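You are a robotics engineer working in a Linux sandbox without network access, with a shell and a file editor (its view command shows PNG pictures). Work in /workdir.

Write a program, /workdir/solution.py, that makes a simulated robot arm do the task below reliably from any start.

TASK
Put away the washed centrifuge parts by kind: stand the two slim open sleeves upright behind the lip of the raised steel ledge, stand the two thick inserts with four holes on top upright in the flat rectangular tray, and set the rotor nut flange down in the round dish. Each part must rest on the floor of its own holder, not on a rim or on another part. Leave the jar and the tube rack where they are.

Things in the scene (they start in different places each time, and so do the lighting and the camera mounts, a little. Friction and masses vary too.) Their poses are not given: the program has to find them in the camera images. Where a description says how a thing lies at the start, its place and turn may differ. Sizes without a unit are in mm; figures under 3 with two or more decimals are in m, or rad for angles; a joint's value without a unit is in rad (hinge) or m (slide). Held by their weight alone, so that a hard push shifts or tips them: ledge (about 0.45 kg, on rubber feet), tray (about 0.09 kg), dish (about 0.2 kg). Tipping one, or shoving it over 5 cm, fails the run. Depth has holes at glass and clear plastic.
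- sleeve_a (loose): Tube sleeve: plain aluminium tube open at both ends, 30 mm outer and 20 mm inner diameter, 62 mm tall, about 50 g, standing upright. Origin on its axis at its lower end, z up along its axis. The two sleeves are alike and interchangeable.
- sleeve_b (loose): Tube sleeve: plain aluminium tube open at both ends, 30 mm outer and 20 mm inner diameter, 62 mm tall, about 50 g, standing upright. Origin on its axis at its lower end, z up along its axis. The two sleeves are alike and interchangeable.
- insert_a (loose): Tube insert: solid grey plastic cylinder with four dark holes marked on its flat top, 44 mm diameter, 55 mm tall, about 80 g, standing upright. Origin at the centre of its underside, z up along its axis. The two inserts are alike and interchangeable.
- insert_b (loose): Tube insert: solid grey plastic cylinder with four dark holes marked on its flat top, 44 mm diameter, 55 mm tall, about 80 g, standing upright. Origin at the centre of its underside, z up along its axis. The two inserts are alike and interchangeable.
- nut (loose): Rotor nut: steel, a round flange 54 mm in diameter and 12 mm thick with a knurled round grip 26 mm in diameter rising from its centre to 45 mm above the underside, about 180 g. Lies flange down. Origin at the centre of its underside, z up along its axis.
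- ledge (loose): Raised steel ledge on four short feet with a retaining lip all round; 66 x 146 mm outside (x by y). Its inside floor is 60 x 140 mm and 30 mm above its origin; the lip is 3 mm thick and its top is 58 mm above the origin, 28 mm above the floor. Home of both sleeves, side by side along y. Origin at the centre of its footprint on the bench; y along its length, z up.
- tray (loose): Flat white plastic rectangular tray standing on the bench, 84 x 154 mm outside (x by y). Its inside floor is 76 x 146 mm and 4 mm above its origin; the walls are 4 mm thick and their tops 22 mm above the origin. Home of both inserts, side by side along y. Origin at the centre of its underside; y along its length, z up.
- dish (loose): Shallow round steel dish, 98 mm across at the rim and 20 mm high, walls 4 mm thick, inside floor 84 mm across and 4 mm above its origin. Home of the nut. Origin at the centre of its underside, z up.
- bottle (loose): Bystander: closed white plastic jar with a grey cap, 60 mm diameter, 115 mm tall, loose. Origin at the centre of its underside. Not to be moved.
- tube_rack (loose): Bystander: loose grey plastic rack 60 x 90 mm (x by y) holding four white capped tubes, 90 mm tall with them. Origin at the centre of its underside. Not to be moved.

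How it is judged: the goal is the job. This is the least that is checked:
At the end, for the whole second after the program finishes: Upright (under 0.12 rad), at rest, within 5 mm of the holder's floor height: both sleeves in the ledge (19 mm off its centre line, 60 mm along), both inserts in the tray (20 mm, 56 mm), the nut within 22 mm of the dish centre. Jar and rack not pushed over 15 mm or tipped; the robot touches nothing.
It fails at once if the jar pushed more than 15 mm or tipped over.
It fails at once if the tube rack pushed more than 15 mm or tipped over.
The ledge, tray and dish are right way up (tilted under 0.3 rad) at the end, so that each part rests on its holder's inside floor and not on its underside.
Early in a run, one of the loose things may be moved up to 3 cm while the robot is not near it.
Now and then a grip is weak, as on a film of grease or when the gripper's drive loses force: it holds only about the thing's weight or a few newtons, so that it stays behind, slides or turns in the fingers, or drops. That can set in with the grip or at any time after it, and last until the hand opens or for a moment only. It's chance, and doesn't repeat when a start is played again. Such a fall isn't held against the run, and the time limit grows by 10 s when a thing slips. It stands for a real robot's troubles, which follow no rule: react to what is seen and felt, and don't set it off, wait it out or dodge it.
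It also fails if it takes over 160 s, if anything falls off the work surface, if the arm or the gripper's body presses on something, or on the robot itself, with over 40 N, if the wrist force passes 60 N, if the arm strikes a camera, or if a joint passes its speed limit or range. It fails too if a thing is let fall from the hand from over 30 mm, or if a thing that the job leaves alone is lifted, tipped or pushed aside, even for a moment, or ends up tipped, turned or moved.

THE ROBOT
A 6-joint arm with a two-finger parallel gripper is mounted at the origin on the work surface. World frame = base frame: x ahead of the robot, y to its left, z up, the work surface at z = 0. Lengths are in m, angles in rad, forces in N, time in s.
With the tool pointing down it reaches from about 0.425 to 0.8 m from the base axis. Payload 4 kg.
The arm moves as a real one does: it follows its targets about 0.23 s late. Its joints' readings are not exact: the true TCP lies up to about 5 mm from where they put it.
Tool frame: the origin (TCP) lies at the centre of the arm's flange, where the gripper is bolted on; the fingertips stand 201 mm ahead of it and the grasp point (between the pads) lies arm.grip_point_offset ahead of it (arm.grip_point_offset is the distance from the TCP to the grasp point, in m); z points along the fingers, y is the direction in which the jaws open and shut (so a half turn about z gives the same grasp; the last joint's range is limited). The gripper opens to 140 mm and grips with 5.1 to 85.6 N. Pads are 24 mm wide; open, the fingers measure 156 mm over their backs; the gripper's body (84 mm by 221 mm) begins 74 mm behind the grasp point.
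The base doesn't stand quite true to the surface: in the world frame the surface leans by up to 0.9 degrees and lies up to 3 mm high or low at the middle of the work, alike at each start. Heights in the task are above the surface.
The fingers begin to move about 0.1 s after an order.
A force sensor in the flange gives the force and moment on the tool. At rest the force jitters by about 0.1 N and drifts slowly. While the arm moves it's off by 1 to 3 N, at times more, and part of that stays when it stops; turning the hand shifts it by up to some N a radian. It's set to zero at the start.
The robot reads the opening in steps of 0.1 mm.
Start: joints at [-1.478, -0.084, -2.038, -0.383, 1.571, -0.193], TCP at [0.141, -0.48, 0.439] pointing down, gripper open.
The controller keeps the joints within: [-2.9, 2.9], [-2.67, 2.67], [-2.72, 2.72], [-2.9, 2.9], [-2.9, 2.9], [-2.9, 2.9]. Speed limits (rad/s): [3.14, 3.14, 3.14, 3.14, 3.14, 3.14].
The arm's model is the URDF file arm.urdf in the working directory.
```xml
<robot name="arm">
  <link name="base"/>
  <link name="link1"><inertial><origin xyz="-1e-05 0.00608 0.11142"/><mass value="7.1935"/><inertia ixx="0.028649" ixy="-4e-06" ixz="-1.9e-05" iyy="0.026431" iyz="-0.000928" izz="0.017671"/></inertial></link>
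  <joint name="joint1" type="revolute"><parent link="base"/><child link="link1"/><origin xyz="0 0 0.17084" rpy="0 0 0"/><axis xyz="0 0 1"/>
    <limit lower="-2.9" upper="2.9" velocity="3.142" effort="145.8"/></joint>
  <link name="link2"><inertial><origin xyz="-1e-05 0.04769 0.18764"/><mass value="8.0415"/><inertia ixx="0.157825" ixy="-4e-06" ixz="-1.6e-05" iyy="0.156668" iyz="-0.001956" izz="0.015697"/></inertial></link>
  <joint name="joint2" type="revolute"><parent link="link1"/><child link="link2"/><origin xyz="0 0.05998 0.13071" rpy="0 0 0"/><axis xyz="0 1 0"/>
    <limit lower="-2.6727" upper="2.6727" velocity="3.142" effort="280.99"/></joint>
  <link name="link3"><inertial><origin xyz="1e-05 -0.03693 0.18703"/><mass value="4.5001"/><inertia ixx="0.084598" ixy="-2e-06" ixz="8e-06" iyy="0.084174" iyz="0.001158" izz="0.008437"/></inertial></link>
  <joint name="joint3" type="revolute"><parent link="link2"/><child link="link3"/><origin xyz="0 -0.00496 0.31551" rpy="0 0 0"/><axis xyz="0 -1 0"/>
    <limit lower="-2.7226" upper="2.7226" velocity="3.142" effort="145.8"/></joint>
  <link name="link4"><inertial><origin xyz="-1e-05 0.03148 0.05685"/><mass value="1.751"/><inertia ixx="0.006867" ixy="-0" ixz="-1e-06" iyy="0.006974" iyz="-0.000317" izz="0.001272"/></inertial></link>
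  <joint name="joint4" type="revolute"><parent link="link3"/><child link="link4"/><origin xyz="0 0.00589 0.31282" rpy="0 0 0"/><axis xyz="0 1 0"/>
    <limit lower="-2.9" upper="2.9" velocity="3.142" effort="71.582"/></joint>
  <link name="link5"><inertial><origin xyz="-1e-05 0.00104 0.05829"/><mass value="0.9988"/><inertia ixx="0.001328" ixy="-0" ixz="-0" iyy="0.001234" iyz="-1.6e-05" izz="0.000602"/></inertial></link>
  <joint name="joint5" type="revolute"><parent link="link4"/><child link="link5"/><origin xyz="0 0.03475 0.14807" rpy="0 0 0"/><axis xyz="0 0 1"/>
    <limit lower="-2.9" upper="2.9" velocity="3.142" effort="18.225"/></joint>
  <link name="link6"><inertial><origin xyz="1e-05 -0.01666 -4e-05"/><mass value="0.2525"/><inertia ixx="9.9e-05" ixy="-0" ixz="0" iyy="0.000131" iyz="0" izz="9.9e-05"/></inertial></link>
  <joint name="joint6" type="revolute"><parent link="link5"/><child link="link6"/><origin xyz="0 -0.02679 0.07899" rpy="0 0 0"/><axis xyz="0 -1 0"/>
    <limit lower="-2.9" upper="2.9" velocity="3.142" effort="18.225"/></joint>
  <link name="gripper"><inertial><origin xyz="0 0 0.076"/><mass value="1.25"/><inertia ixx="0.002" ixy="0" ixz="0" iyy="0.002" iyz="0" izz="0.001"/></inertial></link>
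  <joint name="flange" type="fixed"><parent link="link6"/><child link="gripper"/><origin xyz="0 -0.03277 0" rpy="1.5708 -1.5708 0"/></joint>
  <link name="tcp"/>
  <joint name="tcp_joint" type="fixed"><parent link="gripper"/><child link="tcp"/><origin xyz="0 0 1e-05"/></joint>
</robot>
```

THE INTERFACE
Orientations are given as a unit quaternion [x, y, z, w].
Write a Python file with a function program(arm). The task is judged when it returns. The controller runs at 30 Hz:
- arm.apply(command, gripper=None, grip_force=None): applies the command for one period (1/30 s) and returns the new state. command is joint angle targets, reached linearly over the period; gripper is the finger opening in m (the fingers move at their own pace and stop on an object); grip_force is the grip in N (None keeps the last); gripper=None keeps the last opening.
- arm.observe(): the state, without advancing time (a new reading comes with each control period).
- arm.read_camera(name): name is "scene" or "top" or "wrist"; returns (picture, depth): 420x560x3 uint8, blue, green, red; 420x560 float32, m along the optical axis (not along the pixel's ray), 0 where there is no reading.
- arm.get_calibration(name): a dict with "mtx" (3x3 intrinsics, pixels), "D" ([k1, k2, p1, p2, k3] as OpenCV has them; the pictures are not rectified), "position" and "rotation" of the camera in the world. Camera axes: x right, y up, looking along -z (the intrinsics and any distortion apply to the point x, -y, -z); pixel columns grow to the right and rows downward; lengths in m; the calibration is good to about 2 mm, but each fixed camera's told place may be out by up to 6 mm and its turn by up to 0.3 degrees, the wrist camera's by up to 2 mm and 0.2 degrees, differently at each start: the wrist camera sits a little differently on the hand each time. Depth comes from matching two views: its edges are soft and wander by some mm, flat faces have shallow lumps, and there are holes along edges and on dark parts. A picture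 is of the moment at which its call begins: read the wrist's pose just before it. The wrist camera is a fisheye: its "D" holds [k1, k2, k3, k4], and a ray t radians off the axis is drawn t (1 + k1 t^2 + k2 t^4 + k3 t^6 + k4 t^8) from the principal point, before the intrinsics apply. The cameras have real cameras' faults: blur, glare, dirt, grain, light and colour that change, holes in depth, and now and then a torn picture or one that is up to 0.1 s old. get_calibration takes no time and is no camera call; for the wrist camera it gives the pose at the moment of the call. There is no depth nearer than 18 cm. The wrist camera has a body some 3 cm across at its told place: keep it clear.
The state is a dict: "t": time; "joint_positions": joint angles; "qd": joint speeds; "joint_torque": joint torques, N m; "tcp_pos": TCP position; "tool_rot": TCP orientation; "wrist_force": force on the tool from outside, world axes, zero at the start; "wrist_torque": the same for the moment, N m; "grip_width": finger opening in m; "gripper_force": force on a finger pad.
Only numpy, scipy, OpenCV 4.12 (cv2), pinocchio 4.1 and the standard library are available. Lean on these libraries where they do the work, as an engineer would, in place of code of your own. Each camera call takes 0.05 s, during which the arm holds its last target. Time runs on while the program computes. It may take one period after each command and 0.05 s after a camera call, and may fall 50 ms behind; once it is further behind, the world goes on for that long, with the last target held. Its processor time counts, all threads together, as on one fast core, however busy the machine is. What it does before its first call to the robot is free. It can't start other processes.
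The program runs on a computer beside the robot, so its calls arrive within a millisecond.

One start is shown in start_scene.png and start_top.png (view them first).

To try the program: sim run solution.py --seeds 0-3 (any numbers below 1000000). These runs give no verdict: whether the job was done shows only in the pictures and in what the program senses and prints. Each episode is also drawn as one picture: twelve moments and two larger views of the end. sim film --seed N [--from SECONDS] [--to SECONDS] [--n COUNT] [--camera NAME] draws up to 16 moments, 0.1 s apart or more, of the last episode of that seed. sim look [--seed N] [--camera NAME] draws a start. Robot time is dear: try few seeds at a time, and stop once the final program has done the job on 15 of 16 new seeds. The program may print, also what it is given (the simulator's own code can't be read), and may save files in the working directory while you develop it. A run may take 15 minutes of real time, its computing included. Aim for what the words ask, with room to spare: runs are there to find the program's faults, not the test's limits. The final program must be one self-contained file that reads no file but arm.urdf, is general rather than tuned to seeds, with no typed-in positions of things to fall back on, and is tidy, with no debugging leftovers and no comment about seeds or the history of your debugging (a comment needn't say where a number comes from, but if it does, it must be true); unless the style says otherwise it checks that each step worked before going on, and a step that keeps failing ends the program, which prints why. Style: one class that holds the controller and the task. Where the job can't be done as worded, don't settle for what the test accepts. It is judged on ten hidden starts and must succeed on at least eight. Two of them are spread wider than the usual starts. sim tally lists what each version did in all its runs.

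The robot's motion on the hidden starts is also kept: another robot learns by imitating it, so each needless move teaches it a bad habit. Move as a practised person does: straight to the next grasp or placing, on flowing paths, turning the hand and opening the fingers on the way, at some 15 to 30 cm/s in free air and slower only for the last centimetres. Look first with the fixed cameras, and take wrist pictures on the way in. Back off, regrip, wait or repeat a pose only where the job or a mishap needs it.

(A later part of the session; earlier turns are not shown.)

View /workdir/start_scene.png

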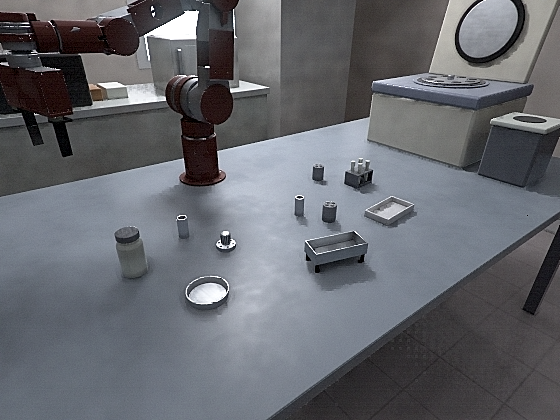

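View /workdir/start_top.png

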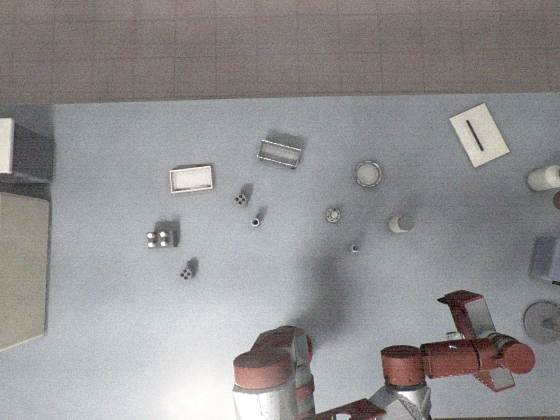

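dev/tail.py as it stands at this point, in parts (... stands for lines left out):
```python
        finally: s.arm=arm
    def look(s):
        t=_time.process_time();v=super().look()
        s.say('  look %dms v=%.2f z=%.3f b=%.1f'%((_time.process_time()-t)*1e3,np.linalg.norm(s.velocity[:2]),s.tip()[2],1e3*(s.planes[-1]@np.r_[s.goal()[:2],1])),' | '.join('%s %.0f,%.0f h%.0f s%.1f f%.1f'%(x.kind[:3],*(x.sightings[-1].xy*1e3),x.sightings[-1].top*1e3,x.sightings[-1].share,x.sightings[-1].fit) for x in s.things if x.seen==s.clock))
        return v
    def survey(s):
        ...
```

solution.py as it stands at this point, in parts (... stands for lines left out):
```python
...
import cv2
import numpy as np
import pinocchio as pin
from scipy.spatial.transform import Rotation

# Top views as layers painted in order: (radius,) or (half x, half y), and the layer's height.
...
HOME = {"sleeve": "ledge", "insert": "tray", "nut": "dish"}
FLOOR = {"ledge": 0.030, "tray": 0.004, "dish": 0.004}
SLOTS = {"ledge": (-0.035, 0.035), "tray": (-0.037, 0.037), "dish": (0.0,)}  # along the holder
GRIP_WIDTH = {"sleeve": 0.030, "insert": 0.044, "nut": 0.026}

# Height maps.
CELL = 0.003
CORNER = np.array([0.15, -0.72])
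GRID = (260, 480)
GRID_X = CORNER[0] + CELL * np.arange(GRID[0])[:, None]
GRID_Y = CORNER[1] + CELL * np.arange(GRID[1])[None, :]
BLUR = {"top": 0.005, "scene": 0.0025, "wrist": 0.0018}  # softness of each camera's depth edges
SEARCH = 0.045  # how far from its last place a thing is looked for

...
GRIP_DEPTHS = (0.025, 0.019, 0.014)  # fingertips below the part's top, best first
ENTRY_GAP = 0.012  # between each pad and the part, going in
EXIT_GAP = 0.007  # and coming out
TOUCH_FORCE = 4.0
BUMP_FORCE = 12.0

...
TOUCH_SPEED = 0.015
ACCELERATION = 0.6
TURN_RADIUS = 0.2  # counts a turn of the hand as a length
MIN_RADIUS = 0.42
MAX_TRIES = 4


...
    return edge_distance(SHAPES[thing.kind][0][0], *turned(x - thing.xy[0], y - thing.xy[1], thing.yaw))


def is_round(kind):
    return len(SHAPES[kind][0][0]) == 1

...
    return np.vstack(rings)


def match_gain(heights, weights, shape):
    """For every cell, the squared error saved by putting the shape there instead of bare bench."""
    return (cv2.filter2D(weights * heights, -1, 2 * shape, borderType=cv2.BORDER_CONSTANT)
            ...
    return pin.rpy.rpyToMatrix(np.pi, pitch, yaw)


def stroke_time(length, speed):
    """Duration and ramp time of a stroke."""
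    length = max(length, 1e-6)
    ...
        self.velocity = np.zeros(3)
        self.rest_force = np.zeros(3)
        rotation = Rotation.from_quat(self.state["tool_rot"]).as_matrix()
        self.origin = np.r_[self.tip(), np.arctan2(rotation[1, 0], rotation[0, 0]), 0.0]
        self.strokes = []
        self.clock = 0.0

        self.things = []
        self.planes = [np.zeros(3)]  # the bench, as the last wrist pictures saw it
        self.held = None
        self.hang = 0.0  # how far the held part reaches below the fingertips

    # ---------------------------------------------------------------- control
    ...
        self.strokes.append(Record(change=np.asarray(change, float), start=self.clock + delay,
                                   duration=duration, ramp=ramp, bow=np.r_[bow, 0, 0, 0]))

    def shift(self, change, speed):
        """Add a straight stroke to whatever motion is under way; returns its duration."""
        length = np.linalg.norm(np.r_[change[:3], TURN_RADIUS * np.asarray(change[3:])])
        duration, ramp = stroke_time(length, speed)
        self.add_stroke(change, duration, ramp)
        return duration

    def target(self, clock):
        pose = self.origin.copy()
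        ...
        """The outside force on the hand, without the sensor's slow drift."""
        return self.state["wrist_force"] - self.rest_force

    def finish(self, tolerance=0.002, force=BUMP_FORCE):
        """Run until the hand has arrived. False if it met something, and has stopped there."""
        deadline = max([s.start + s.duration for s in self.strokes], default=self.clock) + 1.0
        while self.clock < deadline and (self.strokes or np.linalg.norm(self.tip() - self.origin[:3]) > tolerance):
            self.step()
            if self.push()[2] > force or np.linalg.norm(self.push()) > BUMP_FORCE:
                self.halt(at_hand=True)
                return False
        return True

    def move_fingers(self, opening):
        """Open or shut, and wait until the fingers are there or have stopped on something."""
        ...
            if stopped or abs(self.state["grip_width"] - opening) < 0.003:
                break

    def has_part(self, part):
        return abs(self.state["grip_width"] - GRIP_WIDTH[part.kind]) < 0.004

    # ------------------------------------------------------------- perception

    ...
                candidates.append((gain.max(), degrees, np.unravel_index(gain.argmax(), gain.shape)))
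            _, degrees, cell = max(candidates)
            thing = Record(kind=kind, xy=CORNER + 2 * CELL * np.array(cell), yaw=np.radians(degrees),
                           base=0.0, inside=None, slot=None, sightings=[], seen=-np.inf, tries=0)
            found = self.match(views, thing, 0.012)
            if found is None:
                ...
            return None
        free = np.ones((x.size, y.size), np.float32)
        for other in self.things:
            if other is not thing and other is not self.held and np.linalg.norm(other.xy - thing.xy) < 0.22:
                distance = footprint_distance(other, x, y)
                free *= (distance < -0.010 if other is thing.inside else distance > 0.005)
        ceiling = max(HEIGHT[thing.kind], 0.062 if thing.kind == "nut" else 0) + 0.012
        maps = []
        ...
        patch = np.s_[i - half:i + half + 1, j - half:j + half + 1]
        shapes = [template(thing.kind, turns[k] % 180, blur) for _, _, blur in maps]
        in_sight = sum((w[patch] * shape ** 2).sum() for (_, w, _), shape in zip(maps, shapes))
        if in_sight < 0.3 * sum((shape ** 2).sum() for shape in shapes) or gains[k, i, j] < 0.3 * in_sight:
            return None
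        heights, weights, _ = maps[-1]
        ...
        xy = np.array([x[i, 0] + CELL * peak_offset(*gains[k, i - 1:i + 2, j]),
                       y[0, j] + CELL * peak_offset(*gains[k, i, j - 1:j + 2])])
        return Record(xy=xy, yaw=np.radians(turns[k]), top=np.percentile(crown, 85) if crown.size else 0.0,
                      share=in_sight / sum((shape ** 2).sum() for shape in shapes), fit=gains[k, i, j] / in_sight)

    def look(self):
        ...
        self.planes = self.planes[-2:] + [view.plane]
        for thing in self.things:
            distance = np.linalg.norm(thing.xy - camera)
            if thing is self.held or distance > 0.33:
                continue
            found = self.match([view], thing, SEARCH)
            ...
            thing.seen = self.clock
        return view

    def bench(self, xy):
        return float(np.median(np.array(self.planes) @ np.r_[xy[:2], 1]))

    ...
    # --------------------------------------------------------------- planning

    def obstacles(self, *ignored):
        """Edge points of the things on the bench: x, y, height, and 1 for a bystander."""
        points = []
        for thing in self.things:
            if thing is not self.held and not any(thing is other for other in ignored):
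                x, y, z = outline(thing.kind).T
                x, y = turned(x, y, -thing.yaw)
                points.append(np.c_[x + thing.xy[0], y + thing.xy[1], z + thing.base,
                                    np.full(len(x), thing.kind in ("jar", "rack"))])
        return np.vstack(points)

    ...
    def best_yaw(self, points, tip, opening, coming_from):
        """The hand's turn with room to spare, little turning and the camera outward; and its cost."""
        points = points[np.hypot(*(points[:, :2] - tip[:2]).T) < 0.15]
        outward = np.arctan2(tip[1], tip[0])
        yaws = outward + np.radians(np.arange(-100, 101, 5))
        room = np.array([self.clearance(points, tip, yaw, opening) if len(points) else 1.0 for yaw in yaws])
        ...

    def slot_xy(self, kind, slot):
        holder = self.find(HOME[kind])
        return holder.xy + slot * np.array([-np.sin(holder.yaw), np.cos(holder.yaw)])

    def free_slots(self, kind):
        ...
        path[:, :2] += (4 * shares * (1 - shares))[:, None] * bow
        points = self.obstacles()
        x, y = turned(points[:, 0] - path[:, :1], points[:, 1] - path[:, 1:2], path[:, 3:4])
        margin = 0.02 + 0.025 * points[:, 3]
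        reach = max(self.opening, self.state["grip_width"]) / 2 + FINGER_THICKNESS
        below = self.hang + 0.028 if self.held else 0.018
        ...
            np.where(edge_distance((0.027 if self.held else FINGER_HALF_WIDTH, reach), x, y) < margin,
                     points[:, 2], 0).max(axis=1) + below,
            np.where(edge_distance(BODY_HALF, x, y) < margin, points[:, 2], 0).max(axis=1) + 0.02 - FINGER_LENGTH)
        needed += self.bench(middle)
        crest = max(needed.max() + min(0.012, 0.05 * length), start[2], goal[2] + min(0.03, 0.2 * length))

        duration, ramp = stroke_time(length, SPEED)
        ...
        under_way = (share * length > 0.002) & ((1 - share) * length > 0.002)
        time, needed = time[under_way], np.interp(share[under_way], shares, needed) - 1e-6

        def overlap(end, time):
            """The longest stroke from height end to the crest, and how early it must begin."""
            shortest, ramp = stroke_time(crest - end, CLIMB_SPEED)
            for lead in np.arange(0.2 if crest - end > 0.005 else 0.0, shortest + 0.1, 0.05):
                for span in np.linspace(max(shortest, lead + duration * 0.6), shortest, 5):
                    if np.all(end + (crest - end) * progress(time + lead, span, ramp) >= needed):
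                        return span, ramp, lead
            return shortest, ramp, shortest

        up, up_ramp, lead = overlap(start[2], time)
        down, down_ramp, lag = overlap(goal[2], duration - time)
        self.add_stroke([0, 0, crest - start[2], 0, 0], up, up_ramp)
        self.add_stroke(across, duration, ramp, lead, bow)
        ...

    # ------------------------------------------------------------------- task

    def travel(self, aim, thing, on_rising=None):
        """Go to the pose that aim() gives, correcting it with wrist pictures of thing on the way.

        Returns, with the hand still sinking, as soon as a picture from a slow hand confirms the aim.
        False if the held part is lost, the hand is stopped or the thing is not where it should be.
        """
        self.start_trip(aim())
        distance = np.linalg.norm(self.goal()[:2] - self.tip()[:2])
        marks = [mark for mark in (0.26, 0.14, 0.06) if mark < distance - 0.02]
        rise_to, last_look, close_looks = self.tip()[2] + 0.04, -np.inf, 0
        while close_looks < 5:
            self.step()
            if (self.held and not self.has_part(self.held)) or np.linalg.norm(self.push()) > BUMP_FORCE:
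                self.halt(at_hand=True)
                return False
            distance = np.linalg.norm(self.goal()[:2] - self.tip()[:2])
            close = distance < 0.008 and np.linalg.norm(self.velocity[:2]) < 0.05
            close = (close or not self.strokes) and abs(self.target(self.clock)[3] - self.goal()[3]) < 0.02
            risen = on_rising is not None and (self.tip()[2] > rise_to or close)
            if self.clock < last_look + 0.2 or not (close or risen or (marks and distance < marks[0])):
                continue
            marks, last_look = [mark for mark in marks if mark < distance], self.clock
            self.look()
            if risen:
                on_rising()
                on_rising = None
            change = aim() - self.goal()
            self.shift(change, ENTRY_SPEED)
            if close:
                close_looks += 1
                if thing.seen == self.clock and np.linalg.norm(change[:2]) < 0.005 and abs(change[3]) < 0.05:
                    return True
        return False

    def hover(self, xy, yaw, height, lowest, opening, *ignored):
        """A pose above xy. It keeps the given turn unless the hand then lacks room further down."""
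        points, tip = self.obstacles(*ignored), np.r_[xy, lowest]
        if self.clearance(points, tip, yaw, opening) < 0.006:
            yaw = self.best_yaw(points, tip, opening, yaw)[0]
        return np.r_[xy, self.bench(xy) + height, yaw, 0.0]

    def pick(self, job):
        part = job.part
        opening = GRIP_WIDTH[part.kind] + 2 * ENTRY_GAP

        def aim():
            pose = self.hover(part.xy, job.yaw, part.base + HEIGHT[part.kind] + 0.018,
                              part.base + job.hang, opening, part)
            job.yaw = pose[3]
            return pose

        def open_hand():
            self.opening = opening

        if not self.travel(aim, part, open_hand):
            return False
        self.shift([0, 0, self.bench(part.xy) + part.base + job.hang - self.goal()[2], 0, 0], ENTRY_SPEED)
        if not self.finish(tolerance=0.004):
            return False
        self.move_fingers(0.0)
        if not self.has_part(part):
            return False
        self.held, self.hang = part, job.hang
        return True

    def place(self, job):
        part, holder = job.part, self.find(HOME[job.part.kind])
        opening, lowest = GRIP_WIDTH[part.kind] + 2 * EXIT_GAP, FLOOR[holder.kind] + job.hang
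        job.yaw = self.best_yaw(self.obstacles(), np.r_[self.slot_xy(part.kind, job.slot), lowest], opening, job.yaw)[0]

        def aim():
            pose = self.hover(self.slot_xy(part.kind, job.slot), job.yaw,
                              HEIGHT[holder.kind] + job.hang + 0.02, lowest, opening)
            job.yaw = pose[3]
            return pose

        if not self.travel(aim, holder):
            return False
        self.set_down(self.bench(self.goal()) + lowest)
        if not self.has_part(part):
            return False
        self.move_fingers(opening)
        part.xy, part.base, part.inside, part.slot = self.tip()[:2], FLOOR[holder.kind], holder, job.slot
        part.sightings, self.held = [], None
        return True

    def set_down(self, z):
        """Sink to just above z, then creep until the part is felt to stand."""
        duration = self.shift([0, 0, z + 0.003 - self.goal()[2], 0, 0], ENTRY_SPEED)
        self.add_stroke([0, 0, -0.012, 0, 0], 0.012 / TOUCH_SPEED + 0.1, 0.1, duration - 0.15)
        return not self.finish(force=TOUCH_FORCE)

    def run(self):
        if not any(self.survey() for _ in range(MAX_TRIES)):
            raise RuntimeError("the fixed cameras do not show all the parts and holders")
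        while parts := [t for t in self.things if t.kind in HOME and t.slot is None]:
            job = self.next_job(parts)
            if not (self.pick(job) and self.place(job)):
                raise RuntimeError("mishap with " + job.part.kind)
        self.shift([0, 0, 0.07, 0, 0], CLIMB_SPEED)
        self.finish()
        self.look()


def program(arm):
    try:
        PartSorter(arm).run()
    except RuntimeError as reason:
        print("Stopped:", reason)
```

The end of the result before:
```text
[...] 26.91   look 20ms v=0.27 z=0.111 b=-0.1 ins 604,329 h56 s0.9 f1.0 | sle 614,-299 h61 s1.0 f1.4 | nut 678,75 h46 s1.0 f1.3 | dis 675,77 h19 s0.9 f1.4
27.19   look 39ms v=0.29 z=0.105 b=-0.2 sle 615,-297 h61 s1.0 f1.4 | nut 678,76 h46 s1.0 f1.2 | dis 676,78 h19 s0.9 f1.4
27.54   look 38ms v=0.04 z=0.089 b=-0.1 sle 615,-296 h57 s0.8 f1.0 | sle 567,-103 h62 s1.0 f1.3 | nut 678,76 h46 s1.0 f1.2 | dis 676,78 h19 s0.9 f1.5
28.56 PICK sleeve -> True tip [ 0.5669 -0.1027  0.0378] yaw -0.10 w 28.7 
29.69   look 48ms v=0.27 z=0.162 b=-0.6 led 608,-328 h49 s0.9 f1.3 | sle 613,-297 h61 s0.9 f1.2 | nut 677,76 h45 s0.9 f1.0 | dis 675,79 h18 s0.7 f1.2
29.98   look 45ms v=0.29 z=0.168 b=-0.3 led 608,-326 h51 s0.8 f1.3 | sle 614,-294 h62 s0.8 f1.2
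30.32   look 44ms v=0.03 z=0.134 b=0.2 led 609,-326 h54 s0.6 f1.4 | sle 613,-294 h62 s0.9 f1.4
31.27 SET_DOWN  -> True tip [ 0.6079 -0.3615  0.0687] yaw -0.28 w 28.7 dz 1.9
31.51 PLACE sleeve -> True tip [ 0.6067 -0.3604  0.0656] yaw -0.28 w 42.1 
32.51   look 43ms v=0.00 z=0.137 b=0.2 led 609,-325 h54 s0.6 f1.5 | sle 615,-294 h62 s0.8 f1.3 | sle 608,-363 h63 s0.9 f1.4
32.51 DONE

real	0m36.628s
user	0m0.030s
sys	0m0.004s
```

View /workdir/pics/film_35_0.png

```bash
cd /workdir; cat > dev/plot.py <<'E'
import pickle,sys,numpy as np,cv2
d=pickle.load(open(sys.argv[1],'rb'));L=d['log']
t=np.array([l[0]['t'] for l in L]);tg=np.array([l[1] for l in L]);p=np.array([l[2] for l in L]);f=np.array([l[3] for l in L])
v=np.linalg.norm(np.gradient(p,t,axis=0),axis=1);vh=np.linalg.norm(np.gradient(p[:,:2],t,axis=0),axis=1)
a,b=(float(sys.argv[2]),float(sys.argv[3])) if len(sys.argv)>2 else (0,t[-1])
im=np.full((1000,1600,3),255,np.uint8)
def pl(y,lo,hi,row,c,name=''):
    P=np.c_[(t-a)/(b-a)*1600,row*200+195-(y-lo)/(hi-lo)*190];cv2.polylines(im,[P.astype(np.int32)],False,c,1,cv2.LINE_AA);cv2.line(im,(0,row*200+195),(1600,row*200+195),(200,200,200));cv2.putText(im,name,(5,row*200+15),0,.5,(0,0,0))
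for s in range(int(a),int(b)+1):x=int((s-a)/(b-a)*1600);cv2.line(im,(x,0),(x,1000),(235,235,235));cv2.putText(im,str(s),(x,990),0,.35,(0,0,0))
pl(p[:,2],0,.25,0,(0,0,255),'z 0-.25');pl(tg[:,2],0,.25,0,(255,180,180))
pl(v,0,.4,1,(0,0,0),'speed 0-.4');pl(vh,0,.4,1,(0,180,0))
for i,c in enumerate([(255,150,150),(150,255,150),(0,0,255)]):pl(f[:,i],-10,10,2,c,'push +-10')
pl(np.array([l[0]['grip_width'] for l in L]),0,.14,3,(0,0,0),'grip');pl(np.array([l[0]['gripper_force'] for l in L]),0,40,3,(0,0,255))
pl(tg[:,3],-3,3,4,(0,0,0),'yaw,pitch');pl(tg[:,4],-3,3,4,(0,0,255))
cv2.imwrite('dev/a.png',im)
E
python3 dev/plot.py data/run_162987.pkl 0 21
```

View /workdir/dev/a.png

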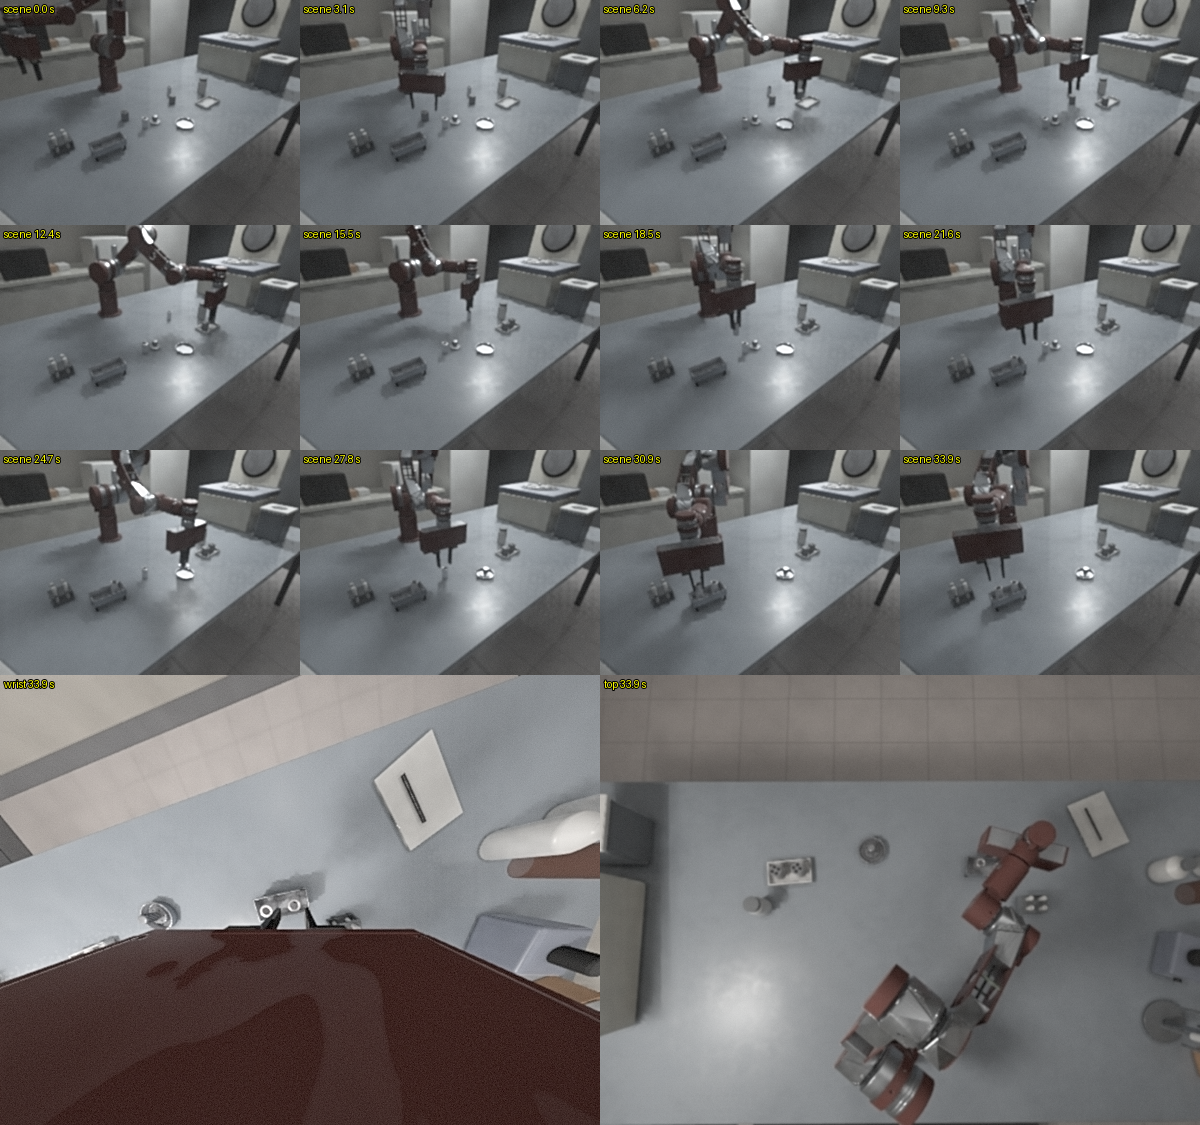

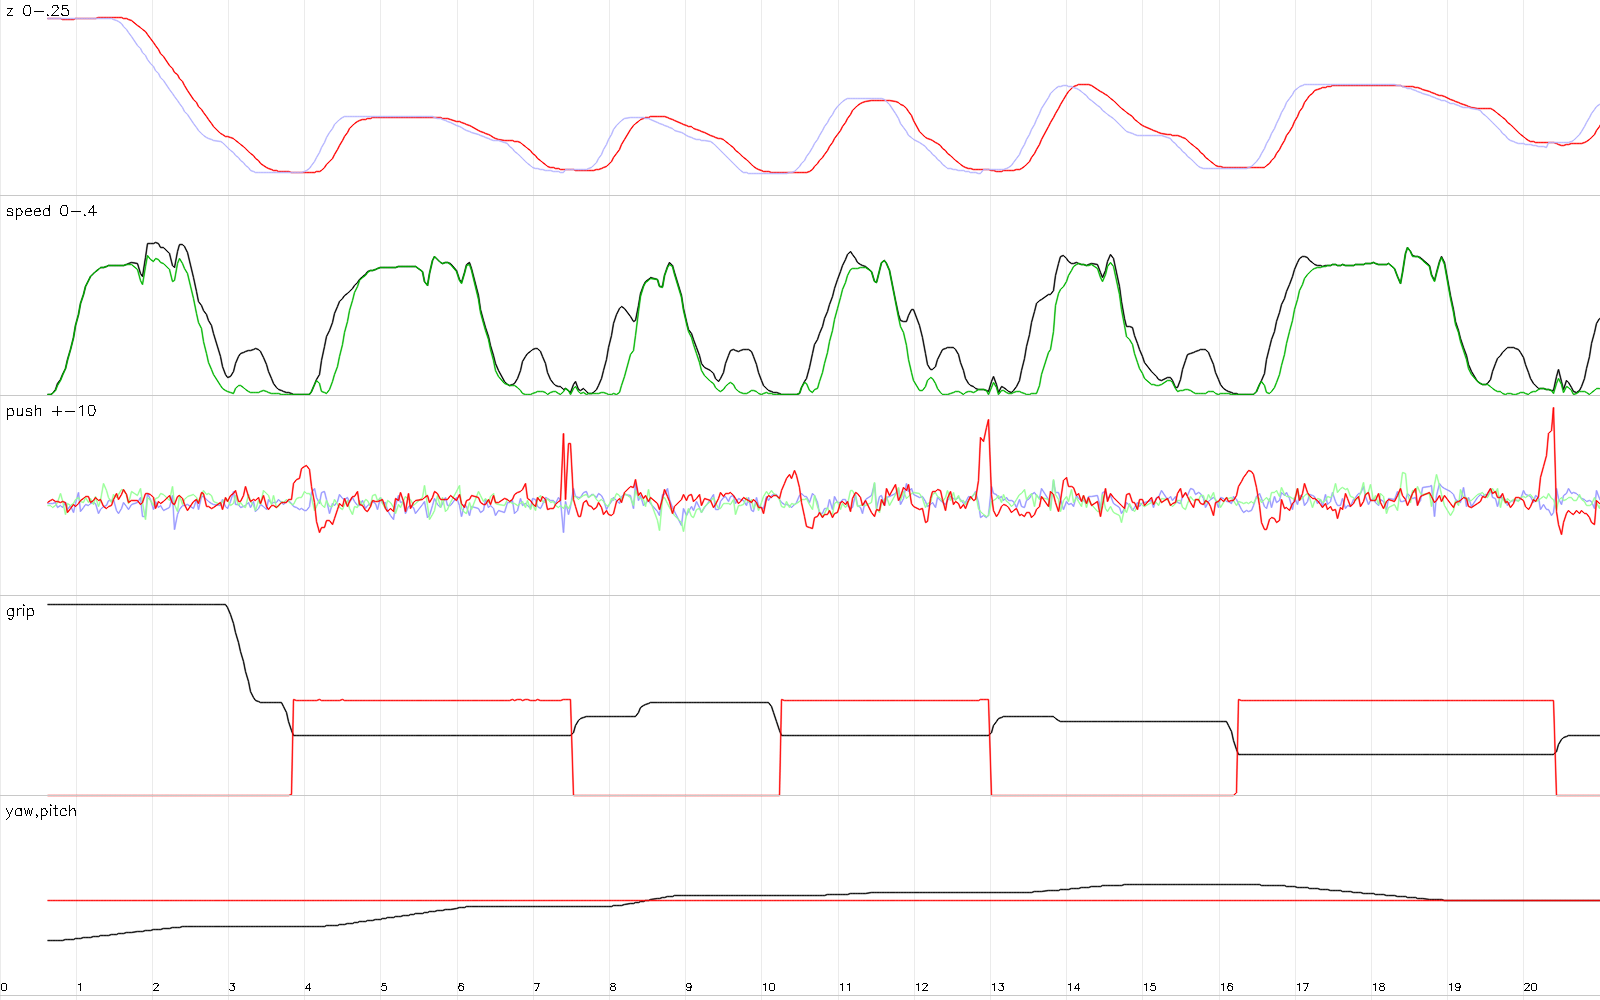

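```bash
cd /workdir; cat > dev/edit1.py <<'E'
s=open('solution.py').read()
def rep(a,b):
    global s
    assert s.count(a)==1,(s.count(a),a)
    s=s.replace(a,b)
rep("from scipy.spatial","from scipy.optimize import least_squares\nfrom scipy.spatial")
rep('''"nut": 0.026}
''','''"nut": 0.026}
# Sections of the parts as (inner radius, outer radius, bottom, top), measured from the point on the
# axis by which a fallen part is gripped.
SECTIONS = {
    "sleeve": [(0.010, 0.015, -0.031, 0.031)],
    "insert": [(-0.022, 0.022, -0.0275, 0.0275)],
    "nut": [(-0.027, 0.027, -0.034, -0.022), (-0.013, 0.013, -0.034, 0.011)],
}
''')
rep("MAX_TRIES = 4","MAX_TRIES = 5")
rep('''def match_gain(''','''def surface_distance(kind, points, centre, axis):
    """Signed distance from points to the surface of a part that lies in any direction."""
    along = (points - centre) @ axis
    across = np.linalg.norm(points - centre - along[:, None] * axis, axis=1)
    return np.min([edge_distance(((outer - inner) / 2, (top - bottom) / 2),
                                 across - (outer + inner) / 2, along - (top + bottom) / 2)
                   for inner, outer, bottom, top in SECTIONS[kind]], axis=0)


def reach_below(kind, axis):
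    """How far a part with this axis reaches below its gripping point."""
    return max(outer * np.hypot(axis[0], axis[1]) - end * axis[2]
               for _, outer, *ends in SECTIONS[kind] for end in ends)


def match_gain(''')
rep('''def stroke_time(''','''def direction(angle):
    return np.array([np.cos(angle), np.sin(angle)])


def bearing(vector):
    return np.arctan2(vector[1], vector[0])


def stroke_time(''')
rep("np.arctan2(rotation[1, 0], rotation[0, 0])","bearing(rotation[:, 0])")
rep("outward = np.arctan2(tip[1], tip[0])","outward = bearing(tip)")
rep("slot * np.array([-np.sin(holder.yaw), np.cos(holder.yaw)])","slot * direction(holder.yaw + np.pi / 2)")
rep('''        self.clock = 0.0
''','''        self.clock = 0.0
        self.entry_time = 0.0  # from when a last descent runs on smoothly from the trip
''')
rep('''        self.hang = 0.0  # how''','''        self.held_width = 0.0
        self.hang = 0.0  # how''')
rep("def shift(self, change, speed):","def shift(self, change, speed, delay=0.0):")
rep("returns its duration.","returns the time until it ends.")
rep('''        self.add_stroke(change, duration, ramp)
        return duration
''','''        self.add_stroke(change, duration, ramp, delay)
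        return delay + duration

    def sink(self, z):
        """Run on from the present trip straight down to z."""
        return self.shift([0, 0, z - self.goal()[2], 0, 0], ENTRY_SPEED, max(self.entry_time - self.clock, 0))

    def back_off(self, distance):
        """Draw the fingers back along their own length."""
        self.shift(np.r_[-distance * hand_rotation(*self.goal()[3:])[:, 2], 0, 0], CLIMB_SPEED)
''')
rep('''    def finish(self, tolerance=0.002, force=BUMP_FORCE):
        """Run until the hand has arrived. False if it met something, and has stopped there."""''',
'''    def in_trouble(self, upward_force=BUMP_FORCE):
        """Stop, and say so, if the hand has met something or lost its part."""
        if self.push()[2] > upward_force or np.linalg.norm(self.push()) > BUMP_FORCE:
            self.halt(at_hand=True)
            return True
        if self.held and not self.has_part():
            self.halt()
            self.let_go()
            return True
        return False

    def finish(self, tolerance=0.002, upward_force=BUMP_FORCE):
        """Run until the hand has arrived. False if it had to stop short."""''')
rep('''            if self.push()[2] > force or np.linalg.norm(self.push()) > BUMP_FORCE:
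                self.halt(at_hand=True)
                return False
        return True
''','''            if self.in_trouble(upward_force):
                return False
        return True

    def wait(self, seconds):
        for _ in range(round(seconds / PERIOD)):
            self.step()
''')
rep('''    def has_part(self, part):
        return abs(self.state["grip_width"] - GRIP_WIDTH[part.kind]) < 0.004
''','''    def has_part(self):
        return abs(self.state["grip_width"] - self.held_width) < 0.004

    def grip(self, part, width, hang):
        self.move_fingers(0.0)
        self.held_width, self.hang = width, hang
        self.held = part if self.has_part() else None
        return self.held is not None

    def let_go(self):
        """Note that the held part has left the hand here."""
        self.held.xy, self.held.sightings = self.tip()[:2], []
        self.held = None
''')
rep('''                           base=0.0, inside=None, slot=None, sightings=[], seen=-np.inf, tries=0)''',
'''                           base=0.0, sightings=[], seen=-np.inf, slot=None, astray=False, top_side=None, mishaps=0)''')
rep('''            if other is not thing and other is not self.held and np.linalg.norm(other.xy - thing.xy) < 0.22:
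                distance = footprint_distance(other, x, y)
                free *= (distance < -0.010 if other is thing.inside else distance > 0.005)
''','''            if other is not thing and other is not self.held and np.linalg.norm(other.xy - thing.xy) < 0.22:
                free *= known_height(other, x, y, 0.005) < thing.base + 0.003
''')
rep('''def is_round(''','''def known_height(thing, x, y, margin):
    """The height that a thing accounts for at (x, y), with its walls widened by margin."""
    distance = footprint_distance(thing, x, y)
    height = np.where(distance < margin, thing.base + HEIGHT[thing.kind], 0.0)
    return np.where(distance < -0.005 - margin, FLOOR[thing.kind], height) if thing.kind in FLOOR else height


def is_round(''')
rep('''                      share=in_sight / sum((shape ** 2).sum() for shape in shapes), fit=gains[k, i, j] / in_sight)''',
'''                      share=share)''')
rep('''        if in_sight < 0.3 * sum((shape ** 2).sum() for shape in shapes) or gains''','''        share = in_sight / sum((shape ** 2).sum() for shape in shapes)
        if share < 0.3 or gains''')
rep('''            if thing is self.held or distance > 0.33:''','''            if thing is self.held or thing.astray or distance > 0.33:''')
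rep('''    def bench(self, xy):''','''    def in_sight(self, thing):
        """Whether a recent wrist picture showed the thing where it is thought to be, a part upright."""
        if self.clock - thing.seen > 0.6 or not thing.sightings:
            return False
        last = thing.sightings[-1]
        upright = thing.kind not in HOME or abs(last.top - HEIGHT[thing.kind]) < 0.006
        return upright and np.linalg.norm(last.xy - thing.xy) < 0.004

    def is_home(self, part):
        return np.linalg.norm(part.xy - self.slot_xy(part.kind, part.slot)) < 0.013

    def stray_points(self, view, near):
        """The points of the largest lump that no known thing accounts for, favouring one near a spot."""
        known = np.max([known_height(thing, GRID_X, GRID_Y, 0.006) for thing in self.things
                        if not thing.astray], axis=0)
        stray = (view.heights > known + 0.009) & (np.abs(np.hypot(GRID_X, GRID_Y) - 0.6) < 0.33)
        solid = cv2.morphologyEx(stray.astype(np.uint8), cv2.MORPH_OPEN, np.ones((3, 3)))
        count, labels, stats, centres = cv2.connectedComponentsWithStats(solid)
        area = stats[1:, cv2.CC_STAT_AREA]
        distance = np.linalg.norm(CORNER + CELL * centres[1:, ::-1] - near, axis=1)
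        score = area * (area > 35) * (area < 900) / (0.1 + distance)
        if count < 2 or score.max() == 0:
            return None
        lump = cv2.dilate((labels == 1 + score.argmax()).astype(np.uint8), np.ones((7, 7))) > 0
        rows, columns = np.rint((view.points[:, :2] - CORNER) / CELL).astype(int).T
        return view.points[lump[rows, columns] & (view.points[:, 2] > known[rows, columns] + 0.006)]

    @staticmethod
    def fit_part(kind, points, axes):
        """Gripping point and axis of a part in any attitude, from its points and first guesses."""
        points = points[::1 + len(points) // 400]
        crown = points[points[:, 2] > np.percentile(points[:, 2], 50)]

        def residuals(x):
            norm = np.linalg.norm(x[3:])
            return np.r_[surface_distance(kind, points, x[:3], x[3:] / norm), 0.01 * (norm - 1)] * 1000

        fits = []
        for axis in axes:
            centre = np.r_[crown[:, :2].mean(axis=0), crown[:, 2].max() - reach_below(kind, -axis)]
            fits.append(least_squares(residuals, np.r_[centre, axis], loss="cauchy", f_scale=1.5,
                                      x_scale=[0.003] * 3 + [0.15] * 3, max_nfev=25))
        best = min(fits, key=lambda fit: fit.cost)
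        return Record(centre=best.x[:3], axis=best.x[3:] / np.linalg.norm(best.x[3:]),
                      error=np.median(np.abs(best.fun)) / 1000)

    def shows_holes(self, view, xy, height):
        """Whether the upper face of a standing insert has the dark holes in a wrist picture."""
        x, y = np.mgrid[-0.016:0.0161:0.002, -0.016:0.0161:0.002].reshape(2, -1)
        face = np.c_[x + xy[0], y + xy[1], np.full(len(x), height + view.plane @ np.r_[xy, 1])][np.hypot(x, y) < 0.0161]
        camera = view.calibration
        face = Rotation.from_quat(camera["rotation"]).inv().apply(face - camera["position"]) * [1, -1, -1]
        pixels = cv2.fisheye.distortPoints((face[:, :2] / face[:, 2:])[None], camera["mtx"], camera["D"])
        grey = cv2.remap(view.picture.mean(axis=2).astype(np.float32), pixels.astype(np.float32), None, cv2.INTER_LINEAR)
        dark, light = np.percentile(grey, [10, 90])
        return dark < 0.8 * light

    def bench(self, xy):''')
rep('''x, y, height, and 1 for a bystander."""''','''x, y, height, and the berth to give them in passing."""''')
rep('''                points.append(np.c_[x + thing.xy[0], y + thing.xy[1], z + thing.base,
                                    np.full(len(x), thing.kind in ("jar", "rack"))])''',
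'''                wary = thing.kind in ("jar", "rack") or self.clock - thing.seen > 4.0
                points.append(np.c_[x + thing.xy[0], y + thing.xy[1], z + thing.base,
                                    np.full(len(x), 0.045 if wary else 0.02)])''')
rep("margin = 0.02 + 0.025 * points[:, 3]","margin = points[:, 3]")
rep('''        needed += self.bench(middle)
''','''        if abs(start[4]) + abs(goal[4]) > 0.01:  # a slanted hand passes above everything
            needed = np.maximum(needed, HEIGHT["jar"] + 0.02)
        needed += self.bench(middle)
''')
rep('''        def overlap(end, time):
            """The longest stroke from height end to the crest, and how early it must begin."""
            shortest, ramp = stroke_time(crest - end, CLIMB_SPEED)
            for lead in np.arange(0.2 if crest - end > 0.005 else 0.0, shortest + 0.1, 0.05):
                for span in np.linspace(max(shortest, lead + duration * 0.6), shortest, 5):
''','''        def overlap(end, time, least_lead):
            """The gentlest stroke from height end to the crest, and how early it must begin."""
            shortest, ramp = stroke_time(crest - end, CLIMB_SPEED)
            longest = stroke_time(crest - end, ENTRY_SPEED)[0]
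            for lead in np.arange(least_lead if crest - end > 0.005 else 0.0, shortest + 0.1, 0.05):
                for span in np.linspace(np.clip(longest, shortest, max(shortest, lead + duration)), shortest, 5):
''')
rep("overlap(start[2], time)","overlap(start[2], time, 0.2)")
rep("overlap(goal[2], duration - time)","overlap(goal[2], duration - time, 0.3)")
rep('''down, 0))

    # ----''','''down, 0))
        self.entry_time = self.clock + lead + duration + max(lag - 0.27, 0)

    def can_reach(self, start, goal):
        """Whether the arm gets from one pose to another with its wrist clear of everything."""
        joints = self.joints
        for pose in np.r_[np.linspace(self.goal(), start, 6), np.linspace(start, goal, 6)]:
            joints = self.solve(pose, joints)
            if joints is None or self.data.oMi[4].translation[2] < HEIGHT["jar"] + 0.06:
                return False
        return True

    def room_on_way_in(self, points, pose, opening):
        """The least room while sinking to a stand-off and then advancing along the fingers."""
        stand_off = pose[:3] - STAND_OFF * hand_rotation(*pose[3:])[:, 2]
        tips = np.r_[np.linspace(pose[:3], stand_off, 5), np.linspace(stand_off, stand_off + [0, 0, 0.08], 5)]
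        return min(self.clearance(points, tip, pose[3], opening, pose[4]) for tip in tips)

    def slanted_pose(self, kind, lie, yaw, pitch):
        """The pose that has a fallen part between the pads, with the fingertips off the ground."""
        tip = lie.centre + (TIP - self.arm.grip_point_offset) * hand_rotation(yaw, pitch)[:, 2]
        ground = max(lie.centre[2] - reach_below(kind, lie.axis), 0)
        tip[2] = max(tip[2], ground + FINGER_HALF_WIDTH * abs(np.sin(pitch)) + 0.004)
        return np.r_[tip, yaw, pitch]

    def plan_turn(self, part, lie):
        """A grip on a fallen part and a free spot at which to set it down, turned towards upright.

        The hand slants one way to take the part and the other way to set it down. Where there is no
        room for that, the part is only moved into the open, to be turned from there.
        """
        outward, points = bearing(lie.centre), self.obstacles(part)
        either_end = part.kind != "nut" and part.top_side is None and lie.axis[2] < 0.3
        width, grips = GRIP_WIDTH[part.kind], []
        for axis in [lie.axis, -lie.axis][:1 + either_end]:
            tilt = np.arccos(axis[2])
            turn = tilt if tilt < 1.9 else np.pi / 2
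            for heading in [bearing(axis)] if tilt < 2.8 else outward + np.radians(np.arange(-90, 91, 45)):
                for share in (0.5, 0.4, 0.6):
                    grips += [(heading, share * turn, -turn, width), (heading + np.pi, -share * turn, turn, width)]
        if abs(lie.axis[2]) < 0.6:
            grips += [(bearing(lie.axis) + k * np.pi / 2, 0.0, 0.0, HEIGHT[part.kind] if k % 2 else width)
                      for k in range(0, 4, 1 if abs(lie.axis[2]) < 0.1 else 2)]

        plans = []
        for yaw, pitch, turn, width in grips:
            yaw = outward + (yaw - outward + np.pi) % (2 * np.pi) - np.pi
            pose = self.slanted_pose(part.kind, lie, yaw, pitch)
            for gap in (ENTRY_GAP, ENTRY_GAP / 2):
                room = min(self.room_on_way_in(points, pose, width + 2 * gap), gap)
                cost = 0.3 * abs(yaw - outward) + abs(pitch + turn / 2) + 2 * (turn == 0) - 300 * room
                if room > 0.001:
                    plans.append(Record(pose=pose, turn=turn, width=width, gap=gap, cost=cost))

        spots = [radius * direction(angle) for radius in np.arange(0.48, 0.69, 0.04)
                 for angle in np.arange(-0.7, 0.71, 0.07)]
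        spots = [spot for spot in spots if np.hypot(*(points[:, :2] - spot).T).min() > 0.06]
        for plan in sorted(plans, key=lambda plan: plan.cost):
            if not self.can_reach(plan.pose + [0, 0, 0.1, 0, 0], plan.pose):
                continue
            taken, pitch = hand_rotation(*plan.pose[3:]), plan.pose[4] + plan.turn
            ends = [(spot, bearing(spot) + k * np.pi / 4) for spot in spots for k in range(-3, 4)]
            ends.sort(key=lambda end: np.linalg.norm(end[0] - lie.centre[:2]) + 0.1 * abs(end[1] - plan.pose[3]))
            for spot, yaw in ends[:150]:
                change = hand_rotation(yaw, pitch) @ taken.T
                plan.spot, plan.axis = spot, change @ lie.axis
                if abs(plan.axis[2]) < 0.5 and abs(plan.axis[:2] @ direction(bearing(spot))) > 0.4:
                    continue  # a lying part is best taken up from the side
                centre = np.r_[spot, reach_below(part.kind, plan.axis)]
                plan.end = np.r_[centre + change @ (plan.pose[:3] - lie.centre), yaw, pitch]
                if (self.room_on_way_in(points, plan.end, plan.width + 2 * ENTRY_GAP) > 0.015
                        and self.can_reach(plan.pose + [0, 0, 0.1, 0, 0], plan.end)):
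                    return plan
        raise RuntimeError(f"there is no room to take up the fallen {part.kind}")

    # ----''')
rep("TOUCH_FORCE = 4.0","STAND_OFF = 0.07  # from which a slanted hand looks at a fallen part\nTOUCH_FORCE = 4.0")
s=s[:s.index("    def travel(")]+'''    def travel(self, aim, thing, on_rising=None):
        """Go to the pose that aim() gives, correcting it with wrist pictures of thing on the way.

        Returns, with the hand still under way, as soon as a picture from close by confirms the aim.
        False after any trouble, if on_rising() objects, or if the thing is not as it should be.
        """
        self.start_trip(aim())
        distance = np.linalg.norm(self.goal()[:2] - self.tip()[:2])
        marks = [mark for mark in (0.24, 0.11) if mark < distance - 0.02]
        rise_to, last_look, close_looks = self.tip()[2] + 0.04, -np.inf, 0
        while close_looks < 7:
            self.step()
            if self.in_trouble():
                return False
            distance = np.linalg.norm(self.goal()[:2] - self.tip()[:2])
            close = distance < 0.025 and self.clock > self.entry_time - 0.25
            risen = on_rising is not None and (self.tip()[2] > rise_to or close)
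            if self.clock < last_look + 0.2 or not (close or risen or (marks and distance < marks[0])):
                continue
            marks, last_look = [mark for mark in marks if mark < distance], self.clock
            self.look()
            if risen:
                if not on_rising():
                    break
                on_rising = None
            change = aim() - self.goal()
            duration = self.shift(change, ENTRY_SPEED)
            if np.linalg.norm(change[:2]) > 0.005 or abs(change[3]) > 0.05:
                self.entry_time = max(self.entry_time, self.clock + duration - 0.1)
            elif close and self.in_sight(thing):
                return True
            close_looks += close
        self.halt()
        return False

    def hover(self, job, xy, height, lowest, opening):
        """A pose above xy. It keeps the job's yaw unless the hand then lacks room further down."""
        points, tip = self.obstacles(job.part), np.r_[xy, lowest]
        if self.clearance(points, tip, job.yaw, opening) < 0.006:
            job.yaw = self.best_yaw(points, tip, opening, job.yaw)[0]
        return np.r_[xy, self.bench(xy) + height, job.yaw, 0.0]

    def pick(self, job, just_placed):
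        """Fetch the job's part. The part placed before it is checked as the hand rises from it."""
        part = job.part
        opening = GRIP_WIDTH[part.kind] + 2 * ENTRY_GAP

        def aim():
            return self.hover(job, part.xy, part.base + HEIGHT[part.kind] + 0.018, part.base + job.hang, opening)

        def on_rising():
            self.opening = opening
            return self.check_placed(just_placed)

        if just_placed is None:
            self.opening = opening
        if not self.travel(aim, part, on_rising if just_placed else None):
            return False
        self.sink(self.bench(part.xy) + part.base + job.hang)
        return self.finish(tolerance=0.005) and self.grip(part, GRIP_WIDTH[part.kind], job.hang)

    def place(self, job):
        part, holder = job.part, self.find(HOME[job.part.kind])
        opening, lowest = GRIP_WIDTH[part.kind] + 2 * EXIT_GAP, FLOOR[holder.kind] + job.hang
        job.yaw = self.best_yaw(self.obstacles(), np.r_[self.slot_xy(part.kind, job.slot), lowest], opening, job.yaw)[0]

        def aim():
            return self.hover(job, self.slot_xy(part.kind, job.slot), HEIGHT[holder.kind] + job.hang + 0.022,
                              lowest, opening)

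        grip_depth = HEIGHT[part.kind] - job.hang
        if not (self.travel(aim, holder) and self.set_down(self.bench(self.goal()) + lowest, grip_depth, opening)):
            return False
        part.base, part.slot = FLOOR[holder.kind], job.slot
        return True

    def set_down(self, z, slack, opening):
        """Sink to just above z, creep until the part is felt to stand, and open the fingers.

        A part that has slid in the fingers lands early, by up to slack; earlier still, something is
        in its way. A weak grip lets it slide back unfelt, so the creep ends a little below z.
        """
        arrival = self.sink(z + 0.003)
        self.add_stroke([0, 0, -0.009, 0, 0], 0.009 / TOUCH_SPEED + 0.1, 0.1, arrival - 0.15)
        self.finish(upward_force=TOUCH_FORCE)
        if self.held is None or self.tip()[2] > z + slack:
            return False
        self.move_fingers(opening)
        self.let_go()
        return True

    def check_placed(self, part):
        part.astray = not (self.in_sight(part) and self.is_home(part))
        return not part.astray

    def move_to(self, pose):
        self.start_trip(pose)
        return self.finish()

    def look_from(self, xy, height):
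        """Bring the hand to rest with the wrist camera about above xy."""
        outward = bearing(xy)
        spot = np.clip(np.linalg.norm(xy) - 0.04, MIN_RADIUS, 0.76) * direction(outward)
        if not self.move_to(np.r_[spot, self.bench(spot) + height, outward, 0.0]):
            raise RuntimeError("the hand met something in free air")

    def locate(self, part):
        """How a part that has gone astray now lies, once it is at rest; and the picture showing it."""
        axes = [np.array([0, 0, 1.0])] + [np.r_[direction(a), 0] for a in np.arange(0, 2 * np.pi, np.pi / 4)]
        axes = axes + [-axes[0]] if part.kind == "nut" else axes[:5]
        previous, misses = None, 0
        for _ in range(14):
            view = self.look()
            points = self.stray_points(view, part.xy) if view else None
            if points is None:
                lumps = (self.stray_points(fixed, part.xy) for fixed in self.fixed_views()[:1])
                points, view = next(lumps, None), None
            if points is None:
                misses += 1
                if misses > 2:
                    break
                self.look_from(part.xy if misses == 1 else MIN_RADIUS * direction(bearing(part.xy) + 0.3),
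                               LOOK_HEIGHT if misses == 1 else 2 * LOOK_HEIGHT)
                continue
            part.xy = points[:, :2].mean(axis=0)
            ahead, aside = turned(*(part.xy - self.tip()[:2]), self.goal()[3])
            if view is None or not (-0.02 < ahead < 0.13 and abs(aside) < 0.07) or self.goal()[2] > 1.3 * LOOK_HEIGHT:
                self.look_from(part.xy, LOOK_HEIGHT)
                continue
            lie = self.fit_part(part.kind, points, axes)
            if previous and lie.error < 0.002 and np.linalg.norm(lie.centre - previous.centre) < 0.003:
                return lie, view
            previous = lie
            self.wait(0.1)
        raise RuntimeError(f"the {part.kind} cannot be found again")

    def turn_upright(self, part, lie):
        """Take up a fallen part and set it down in the open, turned by up to a quarter turn."""
        plan = self.plan_turn(part, lie)
        self.opening = plan.width + 2 * plan.gap
        yaw, pitch = plan.pose[3:]
        if not self.move_to(plan.pose + np.r_[[0, 0, self.bench(plan.pose)] - STAND_OFF * hand_rotation(yaw, pitch)[:, 2], 0, 0]):
            return
        view = self.look()
        points = self.stray_points(view, part.xy) if view else None
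        if points is not None:
            closer = self.fit_part(part.kind, points, [lie.axis])
            if np.linalg.norm(closer.centre - lie.centre) > 0.015:
                return
            plan.pose[:2] += (closer.centre - lie.centre)[:2]
        self.shift(plan.pose + [0, 0, self.bench(plan.pose), 0, 0] - self.goal(), ENTRY_SPEED)
        if not (self.finish() and self.grip(part, plan.width, 0.035)):
            return
        plan.end[2] += self.bench(plan.end)
        if self.move_to(plan.end + [0, 0, 0.03, 0, 0]) and self.set_down(plan.end[2], 0.03, plan.width + 2 * ENTRY_GAP):
            part.xy, part.base = plan.spot, 0.0
            part.top_side = plan.axis if part.top_side is not None and abs(plan.axis[2]) < 0.5 else None

    def withdraw(self):
        """Get the hand clear after a mishap, upright and high enough to see."""
        if self.held is None:
            self.move_fingers(max(self.state["grip_width"] + 0.004, self.held_width + 2 * EXIT_GAP))
        pose = self.goal()
        slanted = abs(pose[4]) > 0.01
        self.back_off(STAND_OFF if slanted else np.clip(LOOK_HEIGHT - pose[2], 0.0, LOOK_HEIGHT))
        self.wait(0.4)
        self.finish()
        if slanted:
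            self.look_from(pose[:2], LOOK_HEIGHT)

    def recover(self, part):
        """After a mishap, get to where the part stands upright at a known place, or is still held."""
        while True:
            part.mishaps += 1
            if part.mishaps > MAX_TRIES:
                raise RuntimeError(f"the {part.kind} went wrong {MAX_TRIES + 1} times")
            part.astray = True
            self.withdraw()
            if self.held is not None:
                if self.held is part and abs(self.goal()[4]) < 0.01 and part.top_side is None:
                    part.astray = False
                    self.look_from(self.find(HOME[part.kind]).xy, LOOK_HEIGHT + 0.03)
                    self.look()
                    return
            lie, view = self.locate(part)
            if part.kind != "nut":
                upward = part.top_side if part.top_side is not None else np.array([0, 0, 1.0])
                lie.axis *= 1 if lie.axis @ upward >= 0 else -1
            base = lie.centre[2] - reach_below(part.kind, lie.axis)
            part.xy, part.base, part.slot, part.sightings = lie.centre[:2], max(base, 0.0), None, []
            if part.kind == "insert" and abs(lie.axis[2]) > 0.99:
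                right_way_up = self.shows_holes(view, part.xy, base + HEIGHT["insert"])
                lie.axis = np.array([0, 0, 1.0 if right_way_up else -1.0])
                part.top_side = None if right_way_up else lie.axis
            if lie.axis[2] > 0.99:
                break
            self.turn_upright(part, lie)
        part.astray = False

    def run(self):
        if not any(self.survey() for _ in range(MAX_TRIES)):
            raise RuntimeError("the fixed cameras do not show all the parts and holders")
        parts, just_placed = [thing for thing in self.things if thing.kind in HOME], None
        while True:
            astray = [part for part in parts if part.astray]
            waiting = [part for part in parts if part.slot is None]
            if astray:
                self.recover(astray[0])
            elif waiting:
                job = self.next_job([self.held] if self.held else waiting)
                if self.held:
                    job.hang = self.hang
                if (self.held or self.pick(job, just_placed)) and self.place(job):
                    just_placed = job.part
                    continue
                job.part.astray = not (just_placed and just_placed.astray)
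            elif just_placed:
                self.back_off(0.06)
                self.finish(tolerance=0.01)
                self.look()
                self.check_placed(just_placed)
            else:
                return
            just_placed = None


def program(arm):
    try:
        PartSorter(arm).run()
    except RuntimeError as reason:
        print("Stopped:", reason)
'''
rep("MIN_RADIUS = 0.42","MIN_RADIUS = 0.42\nLOOK_HEIGHT = 0.135")
open('solution.py','w').write(s)
E
python3 dev/edit1.py && sed -i 's/ f%.1f//; s/,x.sightings\[-1\].fit//; s/if x.seen==s.clock/if x.seen==s.clock and x.sightings/' dev/tail.py; grep -n "def recover" -A32 solution.py >/dev/null
```

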